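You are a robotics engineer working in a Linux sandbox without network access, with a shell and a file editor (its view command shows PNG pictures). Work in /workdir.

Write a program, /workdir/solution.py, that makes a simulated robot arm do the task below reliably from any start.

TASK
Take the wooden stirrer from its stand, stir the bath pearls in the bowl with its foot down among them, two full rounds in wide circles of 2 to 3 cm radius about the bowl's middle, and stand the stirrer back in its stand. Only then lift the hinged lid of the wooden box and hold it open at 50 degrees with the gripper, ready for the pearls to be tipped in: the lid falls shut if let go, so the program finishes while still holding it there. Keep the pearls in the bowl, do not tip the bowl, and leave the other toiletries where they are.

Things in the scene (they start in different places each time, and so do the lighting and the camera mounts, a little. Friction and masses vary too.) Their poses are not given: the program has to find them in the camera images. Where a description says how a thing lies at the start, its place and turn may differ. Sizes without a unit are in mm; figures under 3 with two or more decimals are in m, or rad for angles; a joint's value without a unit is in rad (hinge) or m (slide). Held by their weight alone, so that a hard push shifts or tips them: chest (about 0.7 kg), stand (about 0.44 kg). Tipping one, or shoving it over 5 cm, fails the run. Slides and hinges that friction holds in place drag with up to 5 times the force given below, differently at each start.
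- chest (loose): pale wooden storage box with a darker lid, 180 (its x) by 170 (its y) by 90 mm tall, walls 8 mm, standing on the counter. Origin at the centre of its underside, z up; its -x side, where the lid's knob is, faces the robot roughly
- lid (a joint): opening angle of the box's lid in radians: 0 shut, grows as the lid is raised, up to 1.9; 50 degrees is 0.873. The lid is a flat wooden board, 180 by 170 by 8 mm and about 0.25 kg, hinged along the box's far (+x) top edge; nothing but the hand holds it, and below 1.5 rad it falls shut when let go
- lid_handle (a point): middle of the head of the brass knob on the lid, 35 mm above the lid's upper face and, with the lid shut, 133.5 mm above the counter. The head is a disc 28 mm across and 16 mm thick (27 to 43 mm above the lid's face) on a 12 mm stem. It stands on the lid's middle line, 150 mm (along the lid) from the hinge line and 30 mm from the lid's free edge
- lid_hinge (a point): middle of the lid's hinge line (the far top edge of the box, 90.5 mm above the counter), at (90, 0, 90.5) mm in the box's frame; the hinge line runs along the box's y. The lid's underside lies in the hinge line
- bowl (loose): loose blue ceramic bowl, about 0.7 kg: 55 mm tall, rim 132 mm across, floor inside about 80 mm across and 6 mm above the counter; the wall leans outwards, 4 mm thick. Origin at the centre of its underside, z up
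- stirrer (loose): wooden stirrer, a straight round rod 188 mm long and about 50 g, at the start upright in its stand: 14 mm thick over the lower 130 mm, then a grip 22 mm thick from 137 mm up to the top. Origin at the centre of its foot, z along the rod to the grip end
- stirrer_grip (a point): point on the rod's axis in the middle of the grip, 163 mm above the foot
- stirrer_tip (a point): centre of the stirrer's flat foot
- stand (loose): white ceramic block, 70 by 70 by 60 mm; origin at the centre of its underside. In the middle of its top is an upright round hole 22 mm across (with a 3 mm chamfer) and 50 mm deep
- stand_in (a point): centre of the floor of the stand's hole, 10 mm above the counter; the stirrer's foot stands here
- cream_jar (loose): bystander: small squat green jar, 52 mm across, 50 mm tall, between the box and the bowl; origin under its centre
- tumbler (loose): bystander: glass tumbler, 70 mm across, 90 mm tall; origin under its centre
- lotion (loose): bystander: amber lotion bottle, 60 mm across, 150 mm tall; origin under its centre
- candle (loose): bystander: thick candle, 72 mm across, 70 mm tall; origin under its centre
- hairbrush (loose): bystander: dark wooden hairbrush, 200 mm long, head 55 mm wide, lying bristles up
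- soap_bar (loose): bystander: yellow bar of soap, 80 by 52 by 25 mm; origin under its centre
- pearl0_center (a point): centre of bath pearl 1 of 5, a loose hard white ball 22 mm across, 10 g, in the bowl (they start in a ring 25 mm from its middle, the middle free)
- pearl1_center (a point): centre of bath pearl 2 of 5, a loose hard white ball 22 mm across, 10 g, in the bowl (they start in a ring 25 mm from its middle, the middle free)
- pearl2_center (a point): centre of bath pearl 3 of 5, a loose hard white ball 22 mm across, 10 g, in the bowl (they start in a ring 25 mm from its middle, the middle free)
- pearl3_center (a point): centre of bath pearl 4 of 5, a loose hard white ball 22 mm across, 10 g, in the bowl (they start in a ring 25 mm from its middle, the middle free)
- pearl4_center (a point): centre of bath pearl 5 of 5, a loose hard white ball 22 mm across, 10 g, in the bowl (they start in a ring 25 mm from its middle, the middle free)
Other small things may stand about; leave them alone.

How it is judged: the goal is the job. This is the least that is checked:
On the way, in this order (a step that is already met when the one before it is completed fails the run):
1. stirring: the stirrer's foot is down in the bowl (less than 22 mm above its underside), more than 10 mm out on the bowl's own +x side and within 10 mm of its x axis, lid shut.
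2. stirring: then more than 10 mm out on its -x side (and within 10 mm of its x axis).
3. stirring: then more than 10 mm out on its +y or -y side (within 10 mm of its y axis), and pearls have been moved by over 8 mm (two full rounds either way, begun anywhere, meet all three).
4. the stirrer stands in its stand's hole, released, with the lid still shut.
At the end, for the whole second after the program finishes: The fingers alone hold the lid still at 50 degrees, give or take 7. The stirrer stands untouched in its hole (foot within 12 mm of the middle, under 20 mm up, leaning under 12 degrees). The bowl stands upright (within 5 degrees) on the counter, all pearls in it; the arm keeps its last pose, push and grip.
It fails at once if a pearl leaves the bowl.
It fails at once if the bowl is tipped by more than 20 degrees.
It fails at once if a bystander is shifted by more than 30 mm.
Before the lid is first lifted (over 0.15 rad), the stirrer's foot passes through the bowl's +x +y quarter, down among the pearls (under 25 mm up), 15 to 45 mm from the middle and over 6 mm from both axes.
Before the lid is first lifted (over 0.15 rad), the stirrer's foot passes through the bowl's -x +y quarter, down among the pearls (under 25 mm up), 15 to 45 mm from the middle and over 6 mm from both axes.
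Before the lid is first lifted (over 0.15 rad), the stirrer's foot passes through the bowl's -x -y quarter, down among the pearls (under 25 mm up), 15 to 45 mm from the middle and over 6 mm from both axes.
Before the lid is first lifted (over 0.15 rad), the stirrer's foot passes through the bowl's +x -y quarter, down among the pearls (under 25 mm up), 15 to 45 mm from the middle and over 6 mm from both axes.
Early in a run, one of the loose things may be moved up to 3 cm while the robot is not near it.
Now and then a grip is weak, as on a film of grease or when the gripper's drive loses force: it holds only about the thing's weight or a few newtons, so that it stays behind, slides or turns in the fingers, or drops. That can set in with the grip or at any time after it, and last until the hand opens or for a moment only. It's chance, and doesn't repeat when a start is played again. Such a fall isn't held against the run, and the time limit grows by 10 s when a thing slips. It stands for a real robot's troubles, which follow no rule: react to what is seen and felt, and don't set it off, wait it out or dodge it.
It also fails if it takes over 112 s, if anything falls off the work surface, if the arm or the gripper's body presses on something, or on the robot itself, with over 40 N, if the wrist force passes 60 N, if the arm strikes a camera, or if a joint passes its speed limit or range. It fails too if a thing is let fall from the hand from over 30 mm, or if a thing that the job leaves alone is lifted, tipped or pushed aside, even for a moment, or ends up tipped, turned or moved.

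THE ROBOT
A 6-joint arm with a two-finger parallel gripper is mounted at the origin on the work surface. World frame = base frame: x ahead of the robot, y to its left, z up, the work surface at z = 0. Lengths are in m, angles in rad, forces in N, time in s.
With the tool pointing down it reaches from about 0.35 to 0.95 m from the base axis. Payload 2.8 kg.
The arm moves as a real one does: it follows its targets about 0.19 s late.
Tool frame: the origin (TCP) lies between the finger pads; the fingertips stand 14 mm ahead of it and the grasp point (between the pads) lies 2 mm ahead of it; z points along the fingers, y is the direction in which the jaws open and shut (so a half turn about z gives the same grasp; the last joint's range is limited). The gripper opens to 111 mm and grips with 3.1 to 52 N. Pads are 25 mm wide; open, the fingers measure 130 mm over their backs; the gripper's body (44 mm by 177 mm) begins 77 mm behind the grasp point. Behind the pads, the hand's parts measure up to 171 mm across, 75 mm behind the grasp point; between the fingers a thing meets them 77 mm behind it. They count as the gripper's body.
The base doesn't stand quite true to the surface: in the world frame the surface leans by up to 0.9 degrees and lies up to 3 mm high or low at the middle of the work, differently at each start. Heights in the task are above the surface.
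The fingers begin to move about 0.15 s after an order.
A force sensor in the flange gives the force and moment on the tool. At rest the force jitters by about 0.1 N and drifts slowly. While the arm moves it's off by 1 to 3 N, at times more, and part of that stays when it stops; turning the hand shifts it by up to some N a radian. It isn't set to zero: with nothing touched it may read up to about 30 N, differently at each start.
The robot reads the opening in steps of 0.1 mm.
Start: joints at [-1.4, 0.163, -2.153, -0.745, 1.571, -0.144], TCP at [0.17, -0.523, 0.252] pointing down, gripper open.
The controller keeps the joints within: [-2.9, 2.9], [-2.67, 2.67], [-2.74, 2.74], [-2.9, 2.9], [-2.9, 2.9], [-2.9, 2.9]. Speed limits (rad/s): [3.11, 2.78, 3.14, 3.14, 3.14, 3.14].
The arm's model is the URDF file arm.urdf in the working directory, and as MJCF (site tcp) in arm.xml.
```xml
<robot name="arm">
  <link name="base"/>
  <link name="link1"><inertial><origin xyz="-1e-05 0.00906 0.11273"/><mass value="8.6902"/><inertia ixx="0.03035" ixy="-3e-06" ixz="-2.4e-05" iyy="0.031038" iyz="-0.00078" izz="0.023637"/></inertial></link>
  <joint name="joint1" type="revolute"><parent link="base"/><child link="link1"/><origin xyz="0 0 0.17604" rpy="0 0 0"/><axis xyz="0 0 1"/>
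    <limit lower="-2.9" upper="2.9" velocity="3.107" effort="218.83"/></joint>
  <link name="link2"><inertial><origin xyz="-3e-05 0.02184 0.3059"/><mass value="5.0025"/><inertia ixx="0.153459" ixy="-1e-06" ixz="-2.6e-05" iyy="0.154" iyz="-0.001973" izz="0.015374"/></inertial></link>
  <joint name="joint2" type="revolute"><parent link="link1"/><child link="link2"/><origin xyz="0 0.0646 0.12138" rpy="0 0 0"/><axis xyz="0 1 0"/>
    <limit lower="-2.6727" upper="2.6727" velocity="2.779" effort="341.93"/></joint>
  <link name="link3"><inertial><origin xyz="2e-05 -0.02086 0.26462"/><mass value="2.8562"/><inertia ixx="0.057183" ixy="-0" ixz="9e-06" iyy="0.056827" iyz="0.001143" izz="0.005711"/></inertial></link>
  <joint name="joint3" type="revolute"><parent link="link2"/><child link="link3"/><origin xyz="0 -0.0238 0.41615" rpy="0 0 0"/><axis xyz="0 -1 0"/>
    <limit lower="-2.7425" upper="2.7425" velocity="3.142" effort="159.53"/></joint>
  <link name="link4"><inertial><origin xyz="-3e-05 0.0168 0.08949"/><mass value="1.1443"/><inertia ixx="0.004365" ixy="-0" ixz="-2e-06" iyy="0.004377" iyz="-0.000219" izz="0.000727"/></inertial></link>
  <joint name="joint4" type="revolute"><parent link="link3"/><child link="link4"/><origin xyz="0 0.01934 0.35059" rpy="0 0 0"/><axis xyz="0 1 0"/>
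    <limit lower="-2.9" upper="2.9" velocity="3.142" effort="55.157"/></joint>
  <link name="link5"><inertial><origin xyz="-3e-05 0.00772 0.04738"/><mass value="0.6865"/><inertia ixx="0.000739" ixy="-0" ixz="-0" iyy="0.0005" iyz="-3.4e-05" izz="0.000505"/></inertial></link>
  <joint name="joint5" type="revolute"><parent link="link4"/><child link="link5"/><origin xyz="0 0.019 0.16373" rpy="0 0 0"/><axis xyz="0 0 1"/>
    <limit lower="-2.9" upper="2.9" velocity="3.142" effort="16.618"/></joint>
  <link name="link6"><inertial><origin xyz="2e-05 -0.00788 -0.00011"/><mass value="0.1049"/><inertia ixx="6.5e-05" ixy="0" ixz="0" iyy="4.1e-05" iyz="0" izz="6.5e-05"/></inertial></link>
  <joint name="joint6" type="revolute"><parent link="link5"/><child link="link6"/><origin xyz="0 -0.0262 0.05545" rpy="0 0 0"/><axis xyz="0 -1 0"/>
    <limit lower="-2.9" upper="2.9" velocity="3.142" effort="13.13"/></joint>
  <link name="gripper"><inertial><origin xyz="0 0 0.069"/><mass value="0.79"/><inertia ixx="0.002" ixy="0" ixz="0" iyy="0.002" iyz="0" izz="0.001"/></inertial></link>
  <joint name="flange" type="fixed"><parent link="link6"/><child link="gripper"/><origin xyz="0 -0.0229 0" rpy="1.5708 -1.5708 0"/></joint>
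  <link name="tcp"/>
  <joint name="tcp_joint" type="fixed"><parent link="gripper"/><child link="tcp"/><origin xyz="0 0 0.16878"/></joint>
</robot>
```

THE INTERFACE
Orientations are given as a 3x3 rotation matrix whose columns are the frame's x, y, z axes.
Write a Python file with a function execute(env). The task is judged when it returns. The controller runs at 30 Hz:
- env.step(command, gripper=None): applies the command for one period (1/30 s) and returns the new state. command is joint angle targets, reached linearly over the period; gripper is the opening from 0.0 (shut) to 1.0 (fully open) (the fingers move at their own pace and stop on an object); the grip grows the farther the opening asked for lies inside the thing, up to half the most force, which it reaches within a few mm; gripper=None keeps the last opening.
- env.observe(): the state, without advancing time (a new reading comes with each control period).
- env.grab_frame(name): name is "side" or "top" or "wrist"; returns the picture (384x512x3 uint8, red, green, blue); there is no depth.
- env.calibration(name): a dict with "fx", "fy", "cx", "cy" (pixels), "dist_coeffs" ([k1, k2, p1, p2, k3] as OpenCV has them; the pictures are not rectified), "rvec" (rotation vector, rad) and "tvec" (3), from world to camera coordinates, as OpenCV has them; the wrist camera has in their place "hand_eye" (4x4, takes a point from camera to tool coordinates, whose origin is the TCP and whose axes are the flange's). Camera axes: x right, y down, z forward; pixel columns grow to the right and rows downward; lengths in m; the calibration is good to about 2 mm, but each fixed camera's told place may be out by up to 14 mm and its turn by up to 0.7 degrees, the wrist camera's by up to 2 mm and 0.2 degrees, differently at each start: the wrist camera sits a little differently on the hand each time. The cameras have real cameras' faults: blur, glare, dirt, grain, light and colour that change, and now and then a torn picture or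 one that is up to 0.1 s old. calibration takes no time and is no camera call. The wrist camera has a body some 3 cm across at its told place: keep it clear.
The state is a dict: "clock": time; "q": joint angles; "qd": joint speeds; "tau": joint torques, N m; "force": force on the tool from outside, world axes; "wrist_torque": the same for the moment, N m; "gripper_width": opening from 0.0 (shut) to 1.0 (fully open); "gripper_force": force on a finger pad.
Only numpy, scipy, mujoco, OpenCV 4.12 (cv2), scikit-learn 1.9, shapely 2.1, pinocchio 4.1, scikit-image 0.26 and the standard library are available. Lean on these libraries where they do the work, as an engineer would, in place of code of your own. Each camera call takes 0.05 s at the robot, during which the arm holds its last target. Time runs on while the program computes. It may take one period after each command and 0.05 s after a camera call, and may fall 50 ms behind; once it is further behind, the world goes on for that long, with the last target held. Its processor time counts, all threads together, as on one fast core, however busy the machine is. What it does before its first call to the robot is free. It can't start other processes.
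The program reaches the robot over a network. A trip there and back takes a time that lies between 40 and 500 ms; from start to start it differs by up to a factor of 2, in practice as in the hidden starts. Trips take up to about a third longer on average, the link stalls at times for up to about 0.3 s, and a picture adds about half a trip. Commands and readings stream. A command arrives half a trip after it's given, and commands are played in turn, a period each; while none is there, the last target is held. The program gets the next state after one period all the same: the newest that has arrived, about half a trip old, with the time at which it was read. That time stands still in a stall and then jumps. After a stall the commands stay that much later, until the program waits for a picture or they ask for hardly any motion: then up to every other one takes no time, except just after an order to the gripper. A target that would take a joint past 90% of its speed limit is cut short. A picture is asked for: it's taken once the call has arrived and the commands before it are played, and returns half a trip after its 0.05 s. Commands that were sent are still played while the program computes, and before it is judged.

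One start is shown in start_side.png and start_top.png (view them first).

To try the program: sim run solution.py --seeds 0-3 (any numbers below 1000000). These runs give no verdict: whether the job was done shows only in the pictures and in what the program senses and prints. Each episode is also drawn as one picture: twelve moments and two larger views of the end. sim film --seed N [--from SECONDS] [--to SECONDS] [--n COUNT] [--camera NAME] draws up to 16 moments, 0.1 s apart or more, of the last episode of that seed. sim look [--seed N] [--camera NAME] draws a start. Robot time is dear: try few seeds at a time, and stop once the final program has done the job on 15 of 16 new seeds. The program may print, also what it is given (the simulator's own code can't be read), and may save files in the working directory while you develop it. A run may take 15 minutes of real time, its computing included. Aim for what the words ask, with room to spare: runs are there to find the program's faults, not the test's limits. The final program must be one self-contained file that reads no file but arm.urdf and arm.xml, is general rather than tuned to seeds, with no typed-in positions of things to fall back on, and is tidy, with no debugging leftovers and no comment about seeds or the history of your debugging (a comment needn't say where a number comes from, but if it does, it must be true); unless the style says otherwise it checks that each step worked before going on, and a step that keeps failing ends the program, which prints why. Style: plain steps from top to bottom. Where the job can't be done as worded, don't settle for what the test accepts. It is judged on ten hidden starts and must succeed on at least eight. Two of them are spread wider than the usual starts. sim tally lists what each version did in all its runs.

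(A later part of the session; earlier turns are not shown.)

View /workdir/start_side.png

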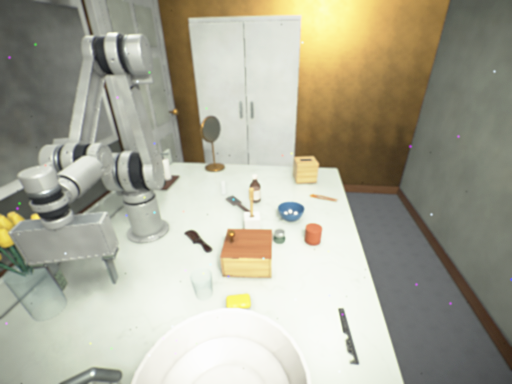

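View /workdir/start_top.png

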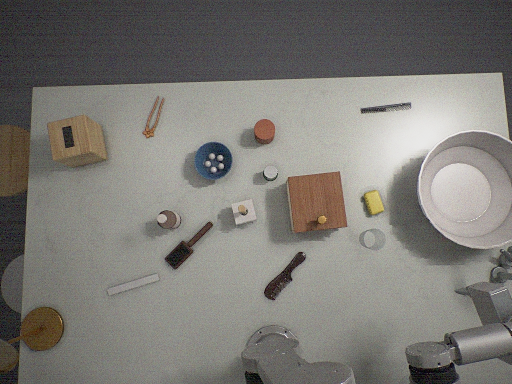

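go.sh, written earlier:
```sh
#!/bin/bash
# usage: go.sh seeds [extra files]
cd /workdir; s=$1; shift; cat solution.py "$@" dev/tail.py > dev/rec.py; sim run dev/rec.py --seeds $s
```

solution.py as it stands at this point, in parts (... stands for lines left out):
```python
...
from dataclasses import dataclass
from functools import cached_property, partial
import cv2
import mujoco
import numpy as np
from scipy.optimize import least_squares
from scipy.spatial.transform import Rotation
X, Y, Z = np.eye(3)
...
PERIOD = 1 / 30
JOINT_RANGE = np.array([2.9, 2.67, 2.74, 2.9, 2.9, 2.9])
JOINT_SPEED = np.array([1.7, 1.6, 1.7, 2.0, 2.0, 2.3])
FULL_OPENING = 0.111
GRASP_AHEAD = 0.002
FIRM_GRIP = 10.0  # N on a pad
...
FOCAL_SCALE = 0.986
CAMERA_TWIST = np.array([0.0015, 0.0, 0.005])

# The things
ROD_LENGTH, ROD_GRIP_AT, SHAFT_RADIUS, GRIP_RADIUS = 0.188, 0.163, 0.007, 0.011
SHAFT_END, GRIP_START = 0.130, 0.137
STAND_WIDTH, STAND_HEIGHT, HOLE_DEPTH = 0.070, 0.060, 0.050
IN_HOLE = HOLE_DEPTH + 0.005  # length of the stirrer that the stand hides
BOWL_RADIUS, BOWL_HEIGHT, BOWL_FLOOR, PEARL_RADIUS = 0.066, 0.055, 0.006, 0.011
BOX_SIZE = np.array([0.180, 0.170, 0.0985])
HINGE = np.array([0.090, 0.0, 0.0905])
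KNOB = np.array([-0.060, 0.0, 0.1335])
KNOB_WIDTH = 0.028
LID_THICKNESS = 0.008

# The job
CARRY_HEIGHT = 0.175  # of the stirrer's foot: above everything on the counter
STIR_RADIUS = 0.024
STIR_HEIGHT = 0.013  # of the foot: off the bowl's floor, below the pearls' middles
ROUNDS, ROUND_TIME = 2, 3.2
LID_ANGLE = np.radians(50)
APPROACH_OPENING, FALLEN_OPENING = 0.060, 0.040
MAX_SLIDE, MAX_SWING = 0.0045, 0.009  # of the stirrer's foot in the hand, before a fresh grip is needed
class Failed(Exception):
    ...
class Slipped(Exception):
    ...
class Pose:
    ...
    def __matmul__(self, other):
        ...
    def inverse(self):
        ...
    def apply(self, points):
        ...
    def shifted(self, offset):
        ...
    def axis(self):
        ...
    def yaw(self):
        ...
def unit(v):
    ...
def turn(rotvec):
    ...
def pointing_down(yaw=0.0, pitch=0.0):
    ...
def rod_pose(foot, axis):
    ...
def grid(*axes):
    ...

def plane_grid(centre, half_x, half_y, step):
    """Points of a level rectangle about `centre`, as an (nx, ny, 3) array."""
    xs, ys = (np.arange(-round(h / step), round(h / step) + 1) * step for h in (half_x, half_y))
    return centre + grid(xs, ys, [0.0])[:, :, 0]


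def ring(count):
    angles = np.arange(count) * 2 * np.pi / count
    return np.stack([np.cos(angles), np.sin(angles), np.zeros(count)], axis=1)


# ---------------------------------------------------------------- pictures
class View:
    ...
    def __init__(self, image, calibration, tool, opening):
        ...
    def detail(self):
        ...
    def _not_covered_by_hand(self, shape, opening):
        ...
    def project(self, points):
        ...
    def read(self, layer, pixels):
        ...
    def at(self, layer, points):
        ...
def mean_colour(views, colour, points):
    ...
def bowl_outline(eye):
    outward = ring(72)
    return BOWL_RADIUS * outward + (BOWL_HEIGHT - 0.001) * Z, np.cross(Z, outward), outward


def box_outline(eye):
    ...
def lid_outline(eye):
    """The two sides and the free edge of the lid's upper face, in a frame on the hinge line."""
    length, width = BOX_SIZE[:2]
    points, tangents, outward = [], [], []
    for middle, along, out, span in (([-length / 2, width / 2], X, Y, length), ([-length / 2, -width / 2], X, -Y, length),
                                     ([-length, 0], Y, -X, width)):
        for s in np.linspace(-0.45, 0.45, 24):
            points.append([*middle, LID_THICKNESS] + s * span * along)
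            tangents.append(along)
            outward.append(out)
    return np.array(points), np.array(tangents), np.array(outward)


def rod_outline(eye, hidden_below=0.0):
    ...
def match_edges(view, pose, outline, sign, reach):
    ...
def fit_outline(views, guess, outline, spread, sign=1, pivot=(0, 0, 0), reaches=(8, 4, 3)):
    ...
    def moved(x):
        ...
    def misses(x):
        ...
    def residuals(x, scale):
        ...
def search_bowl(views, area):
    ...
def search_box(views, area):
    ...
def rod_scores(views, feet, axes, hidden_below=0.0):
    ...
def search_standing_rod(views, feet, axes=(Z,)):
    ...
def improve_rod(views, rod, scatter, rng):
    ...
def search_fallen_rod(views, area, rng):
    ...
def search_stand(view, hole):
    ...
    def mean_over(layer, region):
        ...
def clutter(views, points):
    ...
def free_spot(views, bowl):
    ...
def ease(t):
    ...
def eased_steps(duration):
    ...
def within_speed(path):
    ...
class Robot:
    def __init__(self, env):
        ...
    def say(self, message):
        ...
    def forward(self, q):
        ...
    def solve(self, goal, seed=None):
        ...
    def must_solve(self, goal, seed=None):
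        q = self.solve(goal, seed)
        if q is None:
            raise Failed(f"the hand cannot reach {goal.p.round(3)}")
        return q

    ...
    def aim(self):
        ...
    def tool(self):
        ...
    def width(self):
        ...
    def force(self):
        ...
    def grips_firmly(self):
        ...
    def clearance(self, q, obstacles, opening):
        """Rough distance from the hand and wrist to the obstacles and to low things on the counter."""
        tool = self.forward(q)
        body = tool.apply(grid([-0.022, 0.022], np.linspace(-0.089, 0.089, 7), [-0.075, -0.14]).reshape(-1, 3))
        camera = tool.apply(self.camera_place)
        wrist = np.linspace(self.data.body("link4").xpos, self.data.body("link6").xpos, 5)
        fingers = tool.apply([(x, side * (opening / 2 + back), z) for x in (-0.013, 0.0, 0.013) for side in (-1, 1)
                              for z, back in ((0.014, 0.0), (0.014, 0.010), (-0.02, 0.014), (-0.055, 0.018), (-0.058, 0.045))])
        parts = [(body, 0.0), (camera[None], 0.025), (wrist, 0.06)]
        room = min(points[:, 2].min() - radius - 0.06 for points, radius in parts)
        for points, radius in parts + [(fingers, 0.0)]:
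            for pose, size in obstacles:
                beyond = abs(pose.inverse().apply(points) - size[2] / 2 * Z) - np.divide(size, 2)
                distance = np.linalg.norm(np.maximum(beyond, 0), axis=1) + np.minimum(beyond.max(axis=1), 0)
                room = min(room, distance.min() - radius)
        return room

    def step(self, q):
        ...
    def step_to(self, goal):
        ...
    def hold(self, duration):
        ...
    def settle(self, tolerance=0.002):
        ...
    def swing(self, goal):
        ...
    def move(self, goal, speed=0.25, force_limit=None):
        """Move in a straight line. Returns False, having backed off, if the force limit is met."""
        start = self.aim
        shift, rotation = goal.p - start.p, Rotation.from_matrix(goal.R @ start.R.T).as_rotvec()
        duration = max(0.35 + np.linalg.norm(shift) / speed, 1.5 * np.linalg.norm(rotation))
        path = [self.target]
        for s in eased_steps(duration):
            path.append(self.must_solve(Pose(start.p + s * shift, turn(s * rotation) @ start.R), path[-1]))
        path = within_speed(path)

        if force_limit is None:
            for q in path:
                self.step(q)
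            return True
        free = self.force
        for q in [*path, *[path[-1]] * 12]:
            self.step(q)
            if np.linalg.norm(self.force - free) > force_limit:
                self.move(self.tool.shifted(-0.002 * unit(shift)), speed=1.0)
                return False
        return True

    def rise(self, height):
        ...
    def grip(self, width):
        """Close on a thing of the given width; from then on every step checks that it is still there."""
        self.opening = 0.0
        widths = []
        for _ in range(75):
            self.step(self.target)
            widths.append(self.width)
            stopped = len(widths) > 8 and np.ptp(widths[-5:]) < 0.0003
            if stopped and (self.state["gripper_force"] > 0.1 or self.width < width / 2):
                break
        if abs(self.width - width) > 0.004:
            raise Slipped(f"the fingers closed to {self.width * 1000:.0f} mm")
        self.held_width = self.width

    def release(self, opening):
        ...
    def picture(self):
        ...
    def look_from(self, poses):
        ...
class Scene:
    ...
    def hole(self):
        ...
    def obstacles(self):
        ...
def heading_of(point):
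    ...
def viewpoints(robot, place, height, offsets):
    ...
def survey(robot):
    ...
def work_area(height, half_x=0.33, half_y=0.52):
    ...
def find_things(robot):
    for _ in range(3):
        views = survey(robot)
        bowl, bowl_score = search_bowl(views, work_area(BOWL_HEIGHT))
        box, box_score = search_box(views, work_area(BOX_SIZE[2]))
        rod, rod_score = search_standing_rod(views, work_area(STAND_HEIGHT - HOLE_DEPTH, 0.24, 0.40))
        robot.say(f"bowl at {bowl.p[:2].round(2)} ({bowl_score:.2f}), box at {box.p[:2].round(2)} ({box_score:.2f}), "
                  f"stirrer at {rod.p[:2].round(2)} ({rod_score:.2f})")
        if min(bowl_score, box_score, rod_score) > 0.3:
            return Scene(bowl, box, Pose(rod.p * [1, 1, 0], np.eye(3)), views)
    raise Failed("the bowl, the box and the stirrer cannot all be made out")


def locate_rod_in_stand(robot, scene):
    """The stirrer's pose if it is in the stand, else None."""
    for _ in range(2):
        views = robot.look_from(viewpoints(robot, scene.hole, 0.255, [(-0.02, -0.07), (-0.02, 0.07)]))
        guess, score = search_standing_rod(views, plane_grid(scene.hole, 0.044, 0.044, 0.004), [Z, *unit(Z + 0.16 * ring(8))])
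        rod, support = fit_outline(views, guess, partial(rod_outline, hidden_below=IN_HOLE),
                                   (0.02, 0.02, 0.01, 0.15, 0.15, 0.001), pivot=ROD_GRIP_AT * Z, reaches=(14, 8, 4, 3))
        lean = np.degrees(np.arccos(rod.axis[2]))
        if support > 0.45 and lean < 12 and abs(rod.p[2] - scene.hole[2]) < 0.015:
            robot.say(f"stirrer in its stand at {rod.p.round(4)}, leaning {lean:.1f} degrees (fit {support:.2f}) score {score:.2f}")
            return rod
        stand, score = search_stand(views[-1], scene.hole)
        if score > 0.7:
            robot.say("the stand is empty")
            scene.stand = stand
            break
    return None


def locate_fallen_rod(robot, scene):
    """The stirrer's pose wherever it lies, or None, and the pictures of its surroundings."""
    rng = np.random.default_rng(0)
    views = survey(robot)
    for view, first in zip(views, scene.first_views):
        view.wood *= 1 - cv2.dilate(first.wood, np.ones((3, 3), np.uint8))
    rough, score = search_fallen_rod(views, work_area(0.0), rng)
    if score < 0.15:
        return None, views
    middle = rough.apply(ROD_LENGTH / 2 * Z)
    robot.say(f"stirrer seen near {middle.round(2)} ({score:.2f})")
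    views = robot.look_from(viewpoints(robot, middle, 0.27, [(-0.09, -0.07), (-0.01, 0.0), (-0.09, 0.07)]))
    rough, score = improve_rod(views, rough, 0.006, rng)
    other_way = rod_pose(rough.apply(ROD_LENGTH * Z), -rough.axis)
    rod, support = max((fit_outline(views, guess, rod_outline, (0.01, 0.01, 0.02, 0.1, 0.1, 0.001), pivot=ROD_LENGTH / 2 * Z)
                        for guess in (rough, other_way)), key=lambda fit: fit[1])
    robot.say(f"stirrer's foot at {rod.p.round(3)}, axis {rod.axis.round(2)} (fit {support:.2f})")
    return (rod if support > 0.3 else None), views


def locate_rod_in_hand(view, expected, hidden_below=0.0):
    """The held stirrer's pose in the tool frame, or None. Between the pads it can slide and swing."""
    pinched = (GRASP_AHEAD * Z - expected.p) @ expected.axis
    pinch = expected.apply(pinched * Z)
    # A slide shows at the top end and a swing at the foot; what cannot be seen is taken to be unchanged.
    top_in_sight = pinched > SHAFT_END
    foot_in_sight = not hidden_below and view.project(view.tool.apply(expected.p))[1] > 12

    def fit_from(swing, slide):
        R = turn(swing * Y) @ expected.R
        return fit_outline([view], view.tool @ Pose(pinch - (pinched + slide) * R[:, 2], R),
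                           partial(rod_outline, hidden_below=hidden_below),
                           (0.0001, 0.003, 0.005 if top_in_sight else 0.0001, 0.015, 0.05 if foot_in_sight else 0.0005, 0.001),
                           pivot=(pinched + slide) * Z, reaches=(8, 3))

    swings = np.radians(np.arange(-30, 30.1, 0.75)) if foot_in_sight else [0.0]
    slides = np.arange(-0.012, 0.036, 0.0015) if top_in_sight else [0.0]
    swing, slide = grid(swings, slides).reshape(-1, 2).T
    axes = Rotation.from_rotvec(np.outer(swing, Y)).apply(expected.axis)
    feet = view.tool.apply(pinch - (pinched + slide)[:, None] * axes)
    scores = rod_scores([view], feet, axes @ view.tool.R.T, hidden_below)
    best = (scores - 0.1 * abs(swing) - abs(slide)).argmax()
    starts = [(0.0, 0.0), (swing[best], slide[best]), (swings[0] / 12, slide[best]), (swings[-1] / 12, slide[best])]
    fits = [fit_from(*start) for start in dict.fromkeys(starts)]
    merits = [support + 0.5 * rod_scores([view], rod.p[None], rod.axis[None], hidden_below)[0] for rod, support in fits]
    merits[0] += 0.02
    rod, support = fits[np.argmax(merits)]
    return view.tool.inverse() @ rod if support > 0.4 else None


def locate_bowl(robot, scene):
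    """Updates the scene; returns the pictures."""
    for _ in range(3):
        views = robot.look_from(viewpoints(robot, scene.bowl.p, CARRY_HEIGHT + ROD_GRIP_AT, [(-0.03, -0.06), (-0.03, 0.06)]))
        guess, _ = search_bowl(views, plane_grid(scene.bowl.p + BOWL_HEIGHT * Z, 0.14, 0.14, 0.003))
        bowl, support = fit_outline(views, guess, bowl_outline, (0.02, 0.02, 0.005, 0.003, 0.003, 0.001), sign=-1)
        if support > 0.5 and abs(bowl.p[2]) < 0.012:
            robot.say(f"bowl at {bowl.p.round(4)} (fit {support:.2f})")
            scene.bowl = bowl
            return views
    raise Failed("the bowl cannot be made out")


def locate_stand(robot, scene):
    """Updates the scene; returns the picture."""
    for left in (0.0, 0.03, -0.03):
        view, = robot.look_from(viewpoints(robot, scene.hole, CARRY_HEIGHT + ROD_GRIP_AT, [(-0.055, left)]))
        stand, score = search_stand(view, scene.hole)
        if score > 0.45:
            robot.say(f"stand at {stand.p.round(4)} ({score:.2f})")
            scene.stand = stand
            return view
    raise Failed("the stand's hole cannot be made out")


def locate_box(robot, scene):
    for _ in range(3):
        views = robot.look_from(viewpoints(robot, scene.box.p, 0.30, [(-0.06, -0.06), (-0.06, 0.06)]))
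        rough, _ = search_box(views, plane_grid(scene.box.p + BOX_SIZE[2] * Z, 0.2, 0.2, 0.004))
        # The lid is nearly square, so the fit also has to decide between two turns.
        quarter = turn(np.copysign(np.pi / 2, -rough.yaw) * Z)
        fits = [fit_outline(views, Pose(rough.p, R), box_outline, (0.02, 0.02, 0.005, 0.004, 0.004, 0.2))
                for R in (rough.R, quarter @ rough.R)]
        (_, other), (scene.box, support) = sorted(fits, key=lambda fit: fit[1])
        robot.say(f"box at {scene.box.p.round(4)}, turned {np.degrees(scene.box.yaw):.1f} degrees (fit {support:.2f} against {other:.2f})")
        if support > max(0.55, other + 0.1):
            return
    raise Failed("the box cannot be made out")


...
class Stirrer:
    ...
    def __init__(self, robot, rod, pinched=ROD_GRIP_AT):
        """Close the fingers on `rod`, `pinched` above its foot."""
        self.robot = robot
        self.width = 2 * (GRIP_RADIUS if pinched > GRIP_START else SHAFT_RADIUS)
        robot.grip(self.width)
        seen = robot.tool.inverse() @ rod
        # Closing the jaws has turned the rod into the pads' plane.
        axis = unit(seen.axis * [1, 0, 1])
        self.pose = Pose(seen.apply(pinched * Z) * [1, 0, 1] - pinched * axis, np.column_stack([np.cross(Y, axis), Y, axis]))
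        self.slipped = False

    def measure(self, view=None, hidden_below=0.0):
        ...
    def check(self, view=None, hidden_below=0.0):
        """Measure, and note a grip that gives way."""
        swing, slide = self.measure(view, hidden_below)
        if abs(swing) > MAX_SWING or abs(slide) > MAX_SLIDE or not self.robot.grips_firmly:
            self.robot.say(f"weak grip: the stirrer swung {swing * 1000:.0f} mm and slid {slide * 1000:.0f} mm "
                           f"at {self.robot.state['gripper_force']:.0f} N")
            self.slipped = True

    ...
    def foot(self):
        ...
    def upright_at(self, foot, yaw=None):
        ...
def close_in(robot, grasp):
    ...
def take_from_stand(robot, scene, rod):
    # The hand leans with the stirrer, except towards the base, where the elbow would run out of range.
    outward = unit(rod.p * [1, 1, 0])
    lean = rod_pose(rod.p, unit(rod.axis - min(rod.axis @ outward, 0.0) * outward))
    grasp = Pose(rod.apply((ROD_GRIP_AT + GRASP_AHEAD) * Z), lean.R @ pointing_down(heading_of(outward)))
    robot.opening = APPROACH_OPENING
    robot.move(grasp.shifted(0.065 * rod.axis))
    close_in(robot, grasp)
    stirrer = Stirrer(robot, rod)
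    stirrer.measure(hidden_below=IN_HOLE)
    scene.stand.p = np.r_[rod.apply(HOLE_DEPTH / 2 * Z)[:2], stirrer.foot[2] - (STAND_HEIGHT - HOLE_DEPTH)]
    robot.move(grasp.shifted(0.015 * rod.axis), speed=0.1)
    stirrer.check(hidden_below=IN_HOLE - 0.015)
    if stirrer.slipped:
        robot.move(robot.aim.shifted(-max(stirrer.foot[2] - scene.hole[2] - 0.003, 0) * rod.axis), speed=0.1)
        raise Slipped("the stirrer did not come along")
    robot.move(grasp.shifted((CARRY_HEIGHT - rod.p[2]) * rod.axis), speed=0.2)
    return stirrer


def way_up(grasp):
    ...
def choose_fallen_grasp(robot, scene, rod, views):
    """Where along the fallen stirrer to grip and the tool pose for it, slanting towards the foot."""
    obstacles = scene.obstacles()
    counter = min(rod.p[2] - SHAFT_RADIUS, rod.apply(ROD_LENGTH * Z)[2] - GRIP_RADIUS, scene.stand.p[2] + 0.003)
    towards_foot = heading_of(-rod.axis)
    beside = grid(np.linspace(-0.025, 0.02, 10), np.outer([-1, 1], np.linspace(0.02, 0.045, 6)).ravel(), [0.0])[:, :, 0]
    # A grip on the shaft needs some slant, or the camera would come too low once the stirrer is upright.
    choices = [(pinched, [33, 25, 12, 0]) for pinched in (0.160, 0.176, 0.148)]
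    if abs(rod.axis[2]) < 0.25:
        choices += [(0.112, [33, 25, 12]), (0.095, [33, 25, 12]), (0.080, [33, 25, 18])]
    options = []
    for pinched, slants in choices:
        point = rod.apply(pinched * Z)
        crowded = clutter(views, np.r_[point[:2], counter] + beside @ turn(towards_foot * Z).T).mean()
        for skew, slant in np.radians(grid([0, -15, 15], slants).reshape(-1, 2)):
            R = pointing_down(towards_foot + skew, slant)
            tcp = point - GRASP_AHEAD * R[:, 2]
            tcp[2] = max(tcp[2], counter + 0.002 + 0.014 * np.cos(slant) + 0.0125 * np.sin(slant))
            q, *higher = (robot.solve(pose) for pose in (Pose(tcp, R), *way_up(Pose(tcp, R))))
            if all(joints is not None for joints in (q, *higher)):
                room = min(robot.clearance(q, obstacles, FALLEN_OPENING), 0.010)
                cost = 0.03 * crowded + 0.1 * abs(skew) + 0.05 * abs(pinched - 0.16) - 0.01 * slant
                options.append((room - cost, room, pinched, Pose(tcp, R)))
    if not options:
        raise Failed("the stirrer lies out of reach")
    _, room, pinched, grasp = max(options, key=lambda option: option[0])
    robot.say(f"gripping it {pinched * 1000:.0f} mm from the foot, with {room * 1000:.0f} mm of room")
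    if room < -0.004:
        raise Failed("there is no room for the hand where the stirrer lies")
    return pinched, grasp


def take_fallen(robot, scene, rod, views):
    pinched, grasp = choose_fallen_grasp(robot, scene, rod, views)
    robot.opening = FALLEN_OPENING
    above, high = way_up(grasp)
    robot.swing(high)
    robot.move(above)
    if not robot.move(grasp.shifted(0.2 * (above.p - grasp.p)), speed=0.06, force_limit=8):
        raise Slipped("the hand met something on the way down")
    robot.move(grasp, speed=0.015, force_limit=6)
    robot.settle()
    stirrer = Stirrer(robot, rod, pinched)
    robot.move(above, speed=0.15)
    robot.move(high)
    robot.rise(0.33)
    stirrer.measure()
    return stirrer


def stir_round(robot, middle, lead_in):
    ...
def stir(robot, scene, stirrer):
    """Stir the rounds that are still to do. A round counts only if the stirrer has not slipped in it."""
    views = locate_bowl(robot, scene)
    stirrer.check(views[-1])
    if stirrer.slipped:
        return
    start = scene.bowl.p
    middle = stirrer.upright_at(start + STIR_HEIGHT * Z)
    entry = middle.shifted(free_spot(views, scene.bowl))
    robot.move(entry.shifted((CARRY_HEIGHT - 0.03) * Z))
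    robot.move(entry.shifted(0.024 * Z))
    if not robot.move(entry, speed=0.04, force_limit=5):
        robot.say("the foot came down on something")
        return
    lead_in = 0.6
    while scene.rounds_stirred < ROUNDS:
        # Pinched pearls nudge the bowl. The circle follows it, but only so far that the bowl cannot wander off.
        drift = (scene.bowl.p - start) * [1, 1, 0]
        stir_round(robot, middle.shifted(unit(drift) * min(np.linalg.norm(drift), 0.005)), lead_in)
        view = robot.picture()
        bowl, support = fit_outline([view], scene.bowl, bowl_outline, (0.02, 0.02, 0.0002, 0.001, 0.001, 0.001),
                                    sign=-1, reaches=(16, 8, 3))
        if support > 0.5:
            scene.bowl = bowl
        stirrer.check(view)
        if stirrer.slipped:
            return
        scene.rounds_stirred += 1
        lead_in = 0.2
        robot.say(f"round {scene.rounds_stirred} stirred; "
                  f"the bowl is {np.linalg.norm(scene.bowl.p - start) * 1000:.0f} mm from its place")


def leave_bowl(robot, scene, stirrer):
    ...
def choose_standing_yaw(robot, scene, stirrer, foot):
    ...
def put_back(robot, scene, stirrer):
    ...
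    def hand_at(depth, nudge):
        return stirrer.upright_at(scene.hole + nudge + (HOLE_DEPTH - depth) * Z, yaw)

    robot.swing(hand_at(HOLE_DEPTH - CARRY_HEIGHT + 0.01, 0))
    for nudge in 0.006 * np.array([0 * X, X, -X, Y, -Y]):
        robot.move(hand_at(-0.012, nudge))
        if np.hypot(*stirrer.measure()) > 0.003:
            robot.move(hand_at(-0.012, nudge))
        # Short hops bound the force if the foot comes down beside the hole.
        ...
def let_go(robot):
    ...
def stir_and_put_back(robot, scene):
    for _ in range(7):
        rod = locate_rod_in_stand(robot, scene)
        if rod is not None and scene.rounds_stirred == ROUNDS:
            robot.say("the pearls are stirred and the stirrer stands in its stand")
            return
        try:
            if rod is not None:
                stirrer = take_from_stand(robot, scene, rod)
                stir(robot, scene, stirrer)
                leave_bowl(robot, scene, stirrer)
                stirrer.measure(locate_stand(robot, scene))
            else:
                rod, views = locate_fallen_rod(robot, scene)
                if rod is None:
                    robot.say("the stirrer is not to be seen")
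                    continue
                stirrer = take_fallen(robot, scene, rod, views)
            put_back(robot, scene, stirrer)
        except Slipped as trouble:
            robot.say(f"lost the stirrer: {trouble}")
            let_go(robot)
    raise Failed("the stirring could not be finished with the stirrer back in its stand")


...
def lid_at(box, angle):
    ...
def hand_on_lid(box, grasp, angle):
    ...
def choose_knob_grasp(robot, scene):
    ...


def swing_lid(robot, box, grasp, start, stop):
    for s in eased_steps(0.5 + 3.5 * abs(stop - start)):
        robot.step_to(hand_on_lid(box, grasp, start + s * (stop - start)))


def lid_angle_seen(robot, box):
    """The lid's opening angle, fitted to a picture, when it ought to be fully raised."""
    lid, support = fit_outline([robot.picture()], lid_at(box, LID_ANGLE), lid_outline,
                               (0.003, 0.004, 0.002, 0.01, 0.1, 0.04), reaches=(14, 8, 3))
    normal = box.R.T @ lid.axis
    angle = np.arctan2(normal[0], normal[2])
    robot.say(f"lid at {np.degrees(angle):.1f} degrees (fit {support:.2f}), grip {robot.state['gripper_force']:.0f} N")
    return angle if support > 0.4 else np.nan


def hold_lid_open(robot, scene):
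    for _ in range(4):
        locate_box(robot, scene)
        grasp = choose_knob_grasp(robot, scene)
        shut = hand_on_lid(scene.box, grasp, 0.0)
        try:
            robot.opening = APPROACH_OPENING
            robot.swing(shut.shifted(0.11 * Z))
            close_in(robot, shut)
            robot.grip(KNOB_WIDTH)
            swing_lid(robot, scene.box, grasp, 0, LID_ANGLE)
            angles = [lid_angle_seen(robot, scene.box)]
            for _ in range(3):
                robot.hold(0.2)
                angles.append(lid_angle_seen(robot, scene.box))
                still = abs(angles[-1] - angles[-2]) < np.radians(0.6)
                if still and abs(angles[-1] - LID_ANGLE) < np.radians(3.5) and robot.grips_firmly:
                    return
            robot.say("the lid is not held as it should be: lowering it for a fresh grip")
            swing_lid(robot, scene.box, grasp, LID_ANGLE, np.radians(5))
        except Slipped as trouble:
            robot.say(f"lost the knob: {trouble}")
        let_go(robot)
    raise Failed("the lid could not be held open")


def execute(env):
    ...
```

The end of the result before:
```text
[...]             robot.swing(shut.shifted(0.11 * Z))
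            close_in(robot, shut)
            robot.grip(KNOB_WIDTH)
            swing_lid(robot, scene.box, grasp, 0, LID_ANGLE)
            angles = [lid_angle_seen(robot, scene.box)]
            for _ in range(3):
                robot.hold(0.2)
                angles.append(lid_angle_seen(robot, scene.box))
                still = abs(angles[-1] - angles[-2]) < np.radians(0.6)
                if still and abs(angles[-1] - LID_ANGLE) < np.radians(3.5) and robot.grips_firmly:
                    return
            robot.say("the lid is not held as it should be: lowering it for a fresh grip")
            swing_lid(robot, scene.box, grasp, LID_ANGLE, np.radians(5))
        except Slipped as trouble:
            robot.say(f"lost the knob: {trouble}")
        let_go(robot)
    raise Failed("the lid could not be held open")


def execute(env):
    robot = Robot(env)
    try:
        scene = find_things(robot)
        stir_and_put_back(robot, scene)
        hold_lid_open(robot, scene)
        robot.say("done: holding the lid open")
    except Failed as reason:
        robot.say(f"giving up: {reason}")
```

```bash
cd /workdir; cat > dev/touch.py <<'E'

SUFFIX='touch'
def execute(env):
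    robot=Robot(env);scene=find_things(robot);st=take_from_stand(robot,scene,locate_rod_in_stand(robot,scene))
    views=locate_bowl(robot,scene);st.check(views[-1]);t=st.upright_at(scene.bowl.p+BOWL_FLOOR*Z)
    robot.move(t.shifted(.14*Z));robot.move(t.shifted(.006*Z));robot.hold(.8);f=robot.force
    for k in range(130):
        robot.step_to(t.shifted((.006-k*.00013)*Z))
        if (robot.force-f)[2]>2: print('touch at',1000*(robot.tool.p-t.p));break
    robot.move(t.shifted(.02*Z))
E
dev/go.sh 6-7 dev/touch.py;dev/go.sh 2 dev/touch.py
```

```text
seed 6: ran (24.01 s, 0.6 s of it while the program computed)
  peaks (forces smoothed over 0.04 s; joint_speed as a share of its limit): {'wrist_N': 7.58, 'joint_speed': 0.52}
  printed:
    tag 1744touch
    [  4.8 s] bowl at [ 0.55 -0.11] (0.60), box at [0.55 0.2 ] (0.80), stirrer at [ 0.43 -0.02] (0.78)
    [  8.2 s] stirrer in its stand at [ 0.4258 -0.0192  0.0137], leaning 0.5 degrees (fit 0.89) score 0.86
    [ 16.7 s] bowl at [ 0.5524 -0.1081  0.0058] (fit 1.00)
    touch at [ 0.28439061  0.37335256 -4.02312804]
seed 7: ran (24.06 s, 0.4 s of it while the program computed)
  peaks (forces smoothed over 0.04 s; joint_speed as a share of its limit): {'wrist_N': 7.8, 'joint_speed': 0.53}
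  printed:
    tag d76dtouch
    [  4.8 s] bowl at [0.63 0.18] (0.77), box at [ 0.57 -0.22] (0.75), stirrer at [ 0.46 -0.02] (0.73)
    [  8.2 s] stirrer in its stand at [ 0.4588 -0.0141  0.0097], leaning 0.6 degrees (fit 0.89) score 0.91
    [ 16.9 s] bowl at [0.6313 0.1757 0.0059] (fit 1.00)
    touch at [ 0.37722221 -0.24625664 -3.07767023]
seed 6 drawn, picture: /workdir/pics/film_28_6.png
seed 7 drawn, picture: /workdir/pics/film_28_7.png
2 run
seed 2: ran (25.17 s, 0.54 s of it while the program computed)
  peaks (forces smoothed over 0.04 s; joint_speed as a share of its limit): {'wrist_N': 6.57, 'joint_speed': 0.53}
  printed:
    tag 2228touch
    [  5.1 s] bowl at [ 0.66 -0.2 ] (0.85), box at [0.51 0.19] (0.86), stirrer at [0.49 0.  ] (0.73)
    [  8.9 s] stirrer in its stand at [0.4921 0.0023 0.0073], leaning 0.6 degrees (fit 0.88) score 0.85
    [ 18.0 s] bowl at [ 0.6656 -0.1952 -0.0009] (fit 1.00)
    touch at [ 0.20003721  0.56112796 -3.51105278]
seed 2 drawn, picture: /workdir/pics/film_29_2.png
1 run
```

```bash
cd /workdir; python3 - <<'E'
s=open('solution.py').read()
def rep(a,b):
    global s
    assert s.count(a)==1,a
    s=s.replace(a,b)
def between(a,b,new):
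    global s
    i=s.index(a);j=s.index(b,i);s=s[:i]+new+s[j:]
rep("BOX_SIZE = np","RIM_SEEN_AT = BOWL_HEIGHT + 0.0025  # makes the fitted height agree with touches of the bowl's floor\nBOX_SIZE = np")
rep("(BOWL_HEIGHT - 0.001) * Z","RIM_SEEN_AT * Z")
rep('''        for q in [*path, *[path[-1]] * 12]:
            self.step(q)
''','''        for i, q in enumerate([*path, *[path[-1]] * 24]):
            if i >= len(path) + 6 and np.linalg.norm(self.tool.p - goal.p) < 0.0015:
                break
            self.step(q)
''')
s=s.replace("force_limit=5","force_limit=6")
rep('''def ring(count):''','''def mm(value):
    """A length or a point as text, in millimetres."""
    return f"{np.round(1000 * np.asarray(value)).astype(int).tolist()} mm"


def ring(count):''')
rep('''        robot.say(f"bowl at {bowl.p[:2].round(2)} ({bowl_score:.2f}), box at {box.p[:2].round(2)} ({box_score:.2f}), "
                  f"stirrer at {rod.p[:2].round(2)} ({rod_score:.2f})")
        if min(bowl_score, box_score, rod_score) > 0.3:
''','''        if min(bowl_score, box_score, rod_score) > 0.3:
            robot.say(f"bowl near {mm(bowl.p[:2])}, box near {mm(box.p[:2])}, stirrer near {mm(rod.p[:2])}")
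''')
rep('''        guess, score = search_standing_rod(views, plane_grid(scene.hole, 0.044, 0.044, 0.004), [Z, *unit(Z + 0.16 * ring(8))])
        rod, support = fit_outline(views, guess, partial(rod_outline, hidden_below=IN_HOLE),
                                   (0.02, 0.02, 0.01, 0.15, 0.15, 0.001), pivot=ROD_GRIP_AT * Z, reaches=(14, 8, 4, 3))
''','''        upright_or_leaning = [Z, *unit(Z + 0.16 * ring(8))]
        guess, _ = search_standing_rod(views, plane_grid(scene.hole, 0.044, 0.044, 0.004), upright_or_leaning)
        rod, support = fit_outline(views, guess, partial(rod_outline, hidden_below=IN_HOLE),
                                   (0.02, 0.02, 0.01, 0.15, 0.15, 0.001), pivot=ROD_GRIP_AT * Z, reaches=(14, 8, 4, 3))
''')
rep('''f"stirrer in its stand at {rod.p.round(4)}, leaning {lean:.1f} degrees (fit {support:.2f}) score {score:.2f}"''','''f"stirrer in its stand at {mm(rod.p)}, leaning {lean:.1f} degrees (fit {support:.2f})"''')
rep('''    robot.say(f"stirrer seen near {middle.round(2)} ({score:.2f})")\n''','')
rep('''    rough, score = improve_rod(views, rough, 0.006, rng)''','''    rough, _ = improve_rod(views, rough, 0.006, rng)''')
rep('''    rod, support = max((fit_outline(views, guess, rod_outline, (0.01, 0.01, 0.02, 0.1, 0.1, 0.001), pivot=ROD_LENGTH / 2 * Z)
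                        for guess in (rough, other_way)), key=lambda fit: fit[1])
    robot.say(f"stirrer's foot at {rod.p.round(3)}, axis {rod.axis.round(2)} (fit {support:.2f})")
''','''    fits = [fit_outline(views, guess, rod_outline, (0.01, 0.01, 0.02, 0.1, 0.1, 0.001), pivot=ROD_LENGTH / 2 * Z)
            for guess in (rough, other_way)]
    rod, support = max(fits, key=lambda fit: fit[1])
    robot.say(f"stirrer lying from {mm(rod.p)} to {mm(rod.apply(ROD_LENGTH * Z))} (fit {support:.2f})")
''')
rep('''    def fit_from(swing, slide):''','''    spread = (0.0001, 0.003, 0.005 if top_in_sight else 0.0001, 0.015, 0.05 if foot_in_sight else 0.0005, 0.001)

    def fit_from(swing, slide):''')
rep("view.project(view.tool.apply(expected.p))[1] > 12\n\n","view.project(view.tool.apply(expected.p))[1] > 12\n")
rep('''                           partial(rod_outline, hidden_below=hidden_below),
                           (0.0001, 0.003, 0.005 if top_in_sight else 0.0001, 0.015, 0.05 if foot_in_sight else 0.0005, 0.001),
''','''                           partial(rod_outline, hidden_below=hidden_below), spread,
''')
rep("{bowl.p.round(4)}","{mm(bowl.p)}");rep("{stand.p.round(4)} ({score:.2f})","{mm(stand.p)} (match {score:.2f})")
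rep('''        robot.say(f"box at {scene.box.p.round(4)}, turned {np.degrees(scene.box.yaw):.1f} degrees (fit {support:.2f} against {other:.2f})")
        if support > max(0.55, other + 0.1):
''','''        if support > max(0.55, other + 0.1):
            robot.say(f"box at {mm(scene.box.p)}, turned {np.degrees(scene.box.yaw):.0f} degrees (fit {support:.2f})")
''')
rep("{goal.p.round(3)}","{mm(goal.p)}")
rep("{self.width * 1000:.0f} mm","{mm(self.width)}")
rep("{swing * 1000:.0f} mm and slid {slide * 1000:.0f} mm","{mm(swing)} and slid {mm(slide)}")
rep("{pinched * 1000:.0f} mm from the foot, with {room * 1000:.0f} mm of room","{mm(pinched)} from the foot")
rep('''f"round {scene.rounds_stirred} stirred; "
                  f"the bowl is {np.linalg.norm(scene.bowl.p - start) * 1000:.0f} mm from its place"''','''f"round {scene.rounds_stirred} stirred; the bowl has moved {mm(np.linalg.norm(scene.bowl.p - start))}"''')
rep('''raise Slipped("the stirrer did not come along")''','''raise Slipped("the grip is too weak to carry it")''')
rep('robot.say(f"lost the stirrer: {trouble}")','robot.say(f"going for the stirrer again: {trouble}")')
rep('robot.say(f"lost the knob: {trouble}")','robot.say(f"going for the knob again: {trouble}")')
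rep('''        fingers = tool.apply([(x, side * (opening / 2 + back), z) for x in (-0.013, 0.0, 0.013) for side in (-1, 1)
                              for z, back in ((0.014, 0.0), (0.014, 0.010), (-0.02, 0.014), (-0.055, 0.018), (-0.058, 0.045))])
''','''        finger_profile = ((0.014, 0.0), (0.014, 0.010), (-0.02, 0.014), (-0.055, 0.018), (-0.058, 0.045))
        fingers = tool.apply([(x, side * (opening / 2 + back), z)
                              for x in (-0.013, 0.0, 0.013) for side in (-1, 1) for z, back in finger_profile])
''')
between("def lid_angle_seen","def execute",'''def lid_angle(robot, box):
    """The raised lid's angle as fitted to a picture; failing that, as given by where the hand holds the knob."""
    lid, support = fit_outline([robot.picture()], lid_at(box, LID_ANGLE), lid_outline,
                               (0.003, 0.004, 0.002, 0.01, 0.1, 0.04), reaches=(14, 8, 3))
    if support > 0.4:
        normal = box.R.T @ lid.axis
        return np.arctan2(normal[0], normal[2])
    robot.say("the lid's edges cannot be made out: going by the hand's place")
    held, shut = box.inverse().apply(robot.tool.apply(GRASP_AHEAD * Z)) - HINGE, KNOB - HINGE
    return np.arctan2(held[2], -held[0]) - np.arctan2(shut[2], -shut[0])


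def lid_is_held(robot, box):
    """Whether the lid stands still at its angle in a firm grip."""
    angle = lid_angle(robot, box)
    for _ in range(3):
        robot.hold(0.2)
        before, angle = angle, lid_angle(robot, box)
        robot.say(f"lid at {np.degrees(angle):.1f} degrees, grip {robot.state['gripper_force']:.0f} N")
        if abs(angle - before) < np.radians(0.6) and abs(angle - LID_ANGLE) < np.radians(3.5) and robot.grips_firmly:
            return True
    return False


def hold_lid_open(robot, scene):
    for _ in range(4):
        locate_box(robot, scene)
        grasp = choose_knob_grasp(robot, scene)
        shut = hand_on_lid(scene.box, grasp, 0.0)
        try:
            robot.opening = APPROACH_OPENING
            robot.swing(shut.shifted(0.11 * Z))
            close_in(robot, shut)
            robot.grip(KNOB_WIDTH)
            swing_lid(robot, scene.box, grasp, 0, LID_ANGLE)
            if lid_is_held(robot, scene.box):
                return
            robot.say("the lid is not held as it should be: lowering it for a fresh grip")
            swing_lid(robot, scene.box, grasp, LID_ANGLE, np.radians(5))
        except Slipped as trouble:
            robot.say(f"going for the knob again: {trouble}")
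        let_go(robot)
    raise Failed("the lid could not be held open")


''')
rep('''    for middle, along, out, span in (([-length / 2, width / 2], X, Y, length), ([-length / 2, -width / 2], X, -Y, length),
''','''    for middle, along, out, span in (([-length / 2, width / 2], X, Y, length),
                                     ([-length / 2, -width / 2], X, -Y, length),
''')
rep('''        self.pose = Pose(seen.apply(pinched * Z) * [1, 0, 1] - pinched * axis, np.column_stack([np.cross(Y, axis), Y, axis]))
''','''        foot = seen.apply(pinched * Z) * [1, 0, 1] - pinched * axis
        self.pose = Pose(foot, np.column_stack([np.cross(Y, axis), Y, axis]))
''')
rep('''        views = robot.look_from(viewpoints(robot, scene.bowl.p, CARRY_HEIGHT + ROD_GRIP_AT, [(-0.03, -0.06), (-0.03, 0.06)]))
''','''        views = robot.look_from(viewpoints(robot, scene.bowl.p, CARRY_HEIGHT + ROD_GRIP_AT,
                                           [(-0.03, -0.06), (-0.03, 0.06)]))
''')
open('solution.py','w').write(s)
E
awk 'length>120{print FILENAME": "FNR": "length}' solution.py
dev/go.sh 18 dev/inject.py dev/iB.py; dev/go.sh 17 dev/inject.py dev/iB.py
```

```text
solution.py: 1022: 121
seed 18: ran (109.65 s, 1.75 s of it while the program computed)
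  peaks (forces smoothed over 0.04 s; joint_speed as a share of its limit): {'wrist_N': 29.81, 'joint_speed': 0.61}
  printed:
    tag b9b9inj
    [  5.0 s] bowl near [545, 270] mm, box near [550, -175] mm, stirrer near [460, -10] mm
    [  8.3 s] stirrer in its stand at [464, -12, 11] mm, leaning 1.0 degrees (fit 0.85)
    [ 16.9 s] bowl at [544, 267, 3] mm (fit 0.99)
    INJECT stir_round 23.6167
    [ 25.2 s] going for the stirrer again: it is gone from the fingers
    [ 29.6 s] the stand is empty
    [ 39.0 s] stirrer lying from [481, 240, 30] mm to [294, 234, 10] mm (fit 0.97)
    [ 39.0 s] gripping it 160 mm from the foot
    [ 52.9 s] the foot missed the hole
    [ 62.6 s] stirrer in its stand at [458, -8, 11] mm, leaning 8.0 degrees (fit 0.61)
    [ 71.0 s] bowl at [566, 275, 3] mm (fit 0.99)
    [ 80.0 s] round 1 stirred; the bowl has moved 10 mm
    [ 84.9 s] round 2 stirred; the bowl has moved 13 mm
    [ 87.5 s] stand at [461, -12, 1] mm (match 0.87)
    [ 97.6 s] stirrer in its stand at [464, -14, 7] mm, leaning 1.8 degrees (fit 0.69)
    [ 97.6 s] the pearls are stirred and the stirrer stands in its stand
    [100.5 s] box at [551, -169, 3] mm, turned -9 degrees (fit 1.00)
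    [108.3 s] lid at 49.4 degrees, grip 26 N
    [108.3 s] done: holding the lid open
seed 18 drawn, picture: /workdir/pics/film_30_18.png
1 run
seed 17: ran (114.03 s, 1.89 s of it while the program computed)
  peaks (forces smoothed over 0.04 s; joint_speed as a share of its limit): {'wrist_N': 32.54, 'joint_speed': 0.71}
  printed:
    tag b840inj
    [  5.1 s] bowl near [620, -315] mm, box near [620, 195] mm, stirrer near [510, -55] mm
    [  8.6 s] stirrer in its stand at [514, -55, 10] mm, leaning 0.5 degrees (fit 0.92)
    [ 17.2 s] bowl at [620, -314, -2] mm (fit 1.00)
    INJECT stir_round 24.0083
    [ 25.6 s] going for the stirrer again: it is gone from the fingers
    [ 30.2 s] the stand is empty
    [ 40.9 s] stirrer lying from [734, -264, 7] mm to [810, -436, 12] mm (fit 0.95)
    [ 40.9 s] gripping it 80 mm from the foot
    [ 56.4 s] the foot missed the hole
    [ 66.0 s] stirrer in its stand at [514, -55, 9] mm, leaning 4.5 degrees (fit 0.89)
    [ 74.6 s] bowl at [616, -314, -2] mm (fit 1.00)
    [ 83.6 s] round 1 stirred; the bowl has moved 10 mm
    [ 88.6 s] round 2 stirred; the bowl has moved 14 mm
    [ 91.3 s] stand at [513, -56, -1] mm (match 0.88)
    [101.8 s] stirrer in its stand at [517, -56, 11] mm, leaning 0.5 degrees (fit 0.90)
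    [101.8 s] the pearls are stirred and the stirrer stands in its stand
    [104.8 s] box at [626, 198, 4] mm, turned -13 degrees (fit 1.00)
    [112.7 s] lid at 51.2 degrees, grip 26 N
    [112.7 s] done: holding the lid open
seed 17 drawn, picture: /workdir/pics/film_31_17.png
1 run
```

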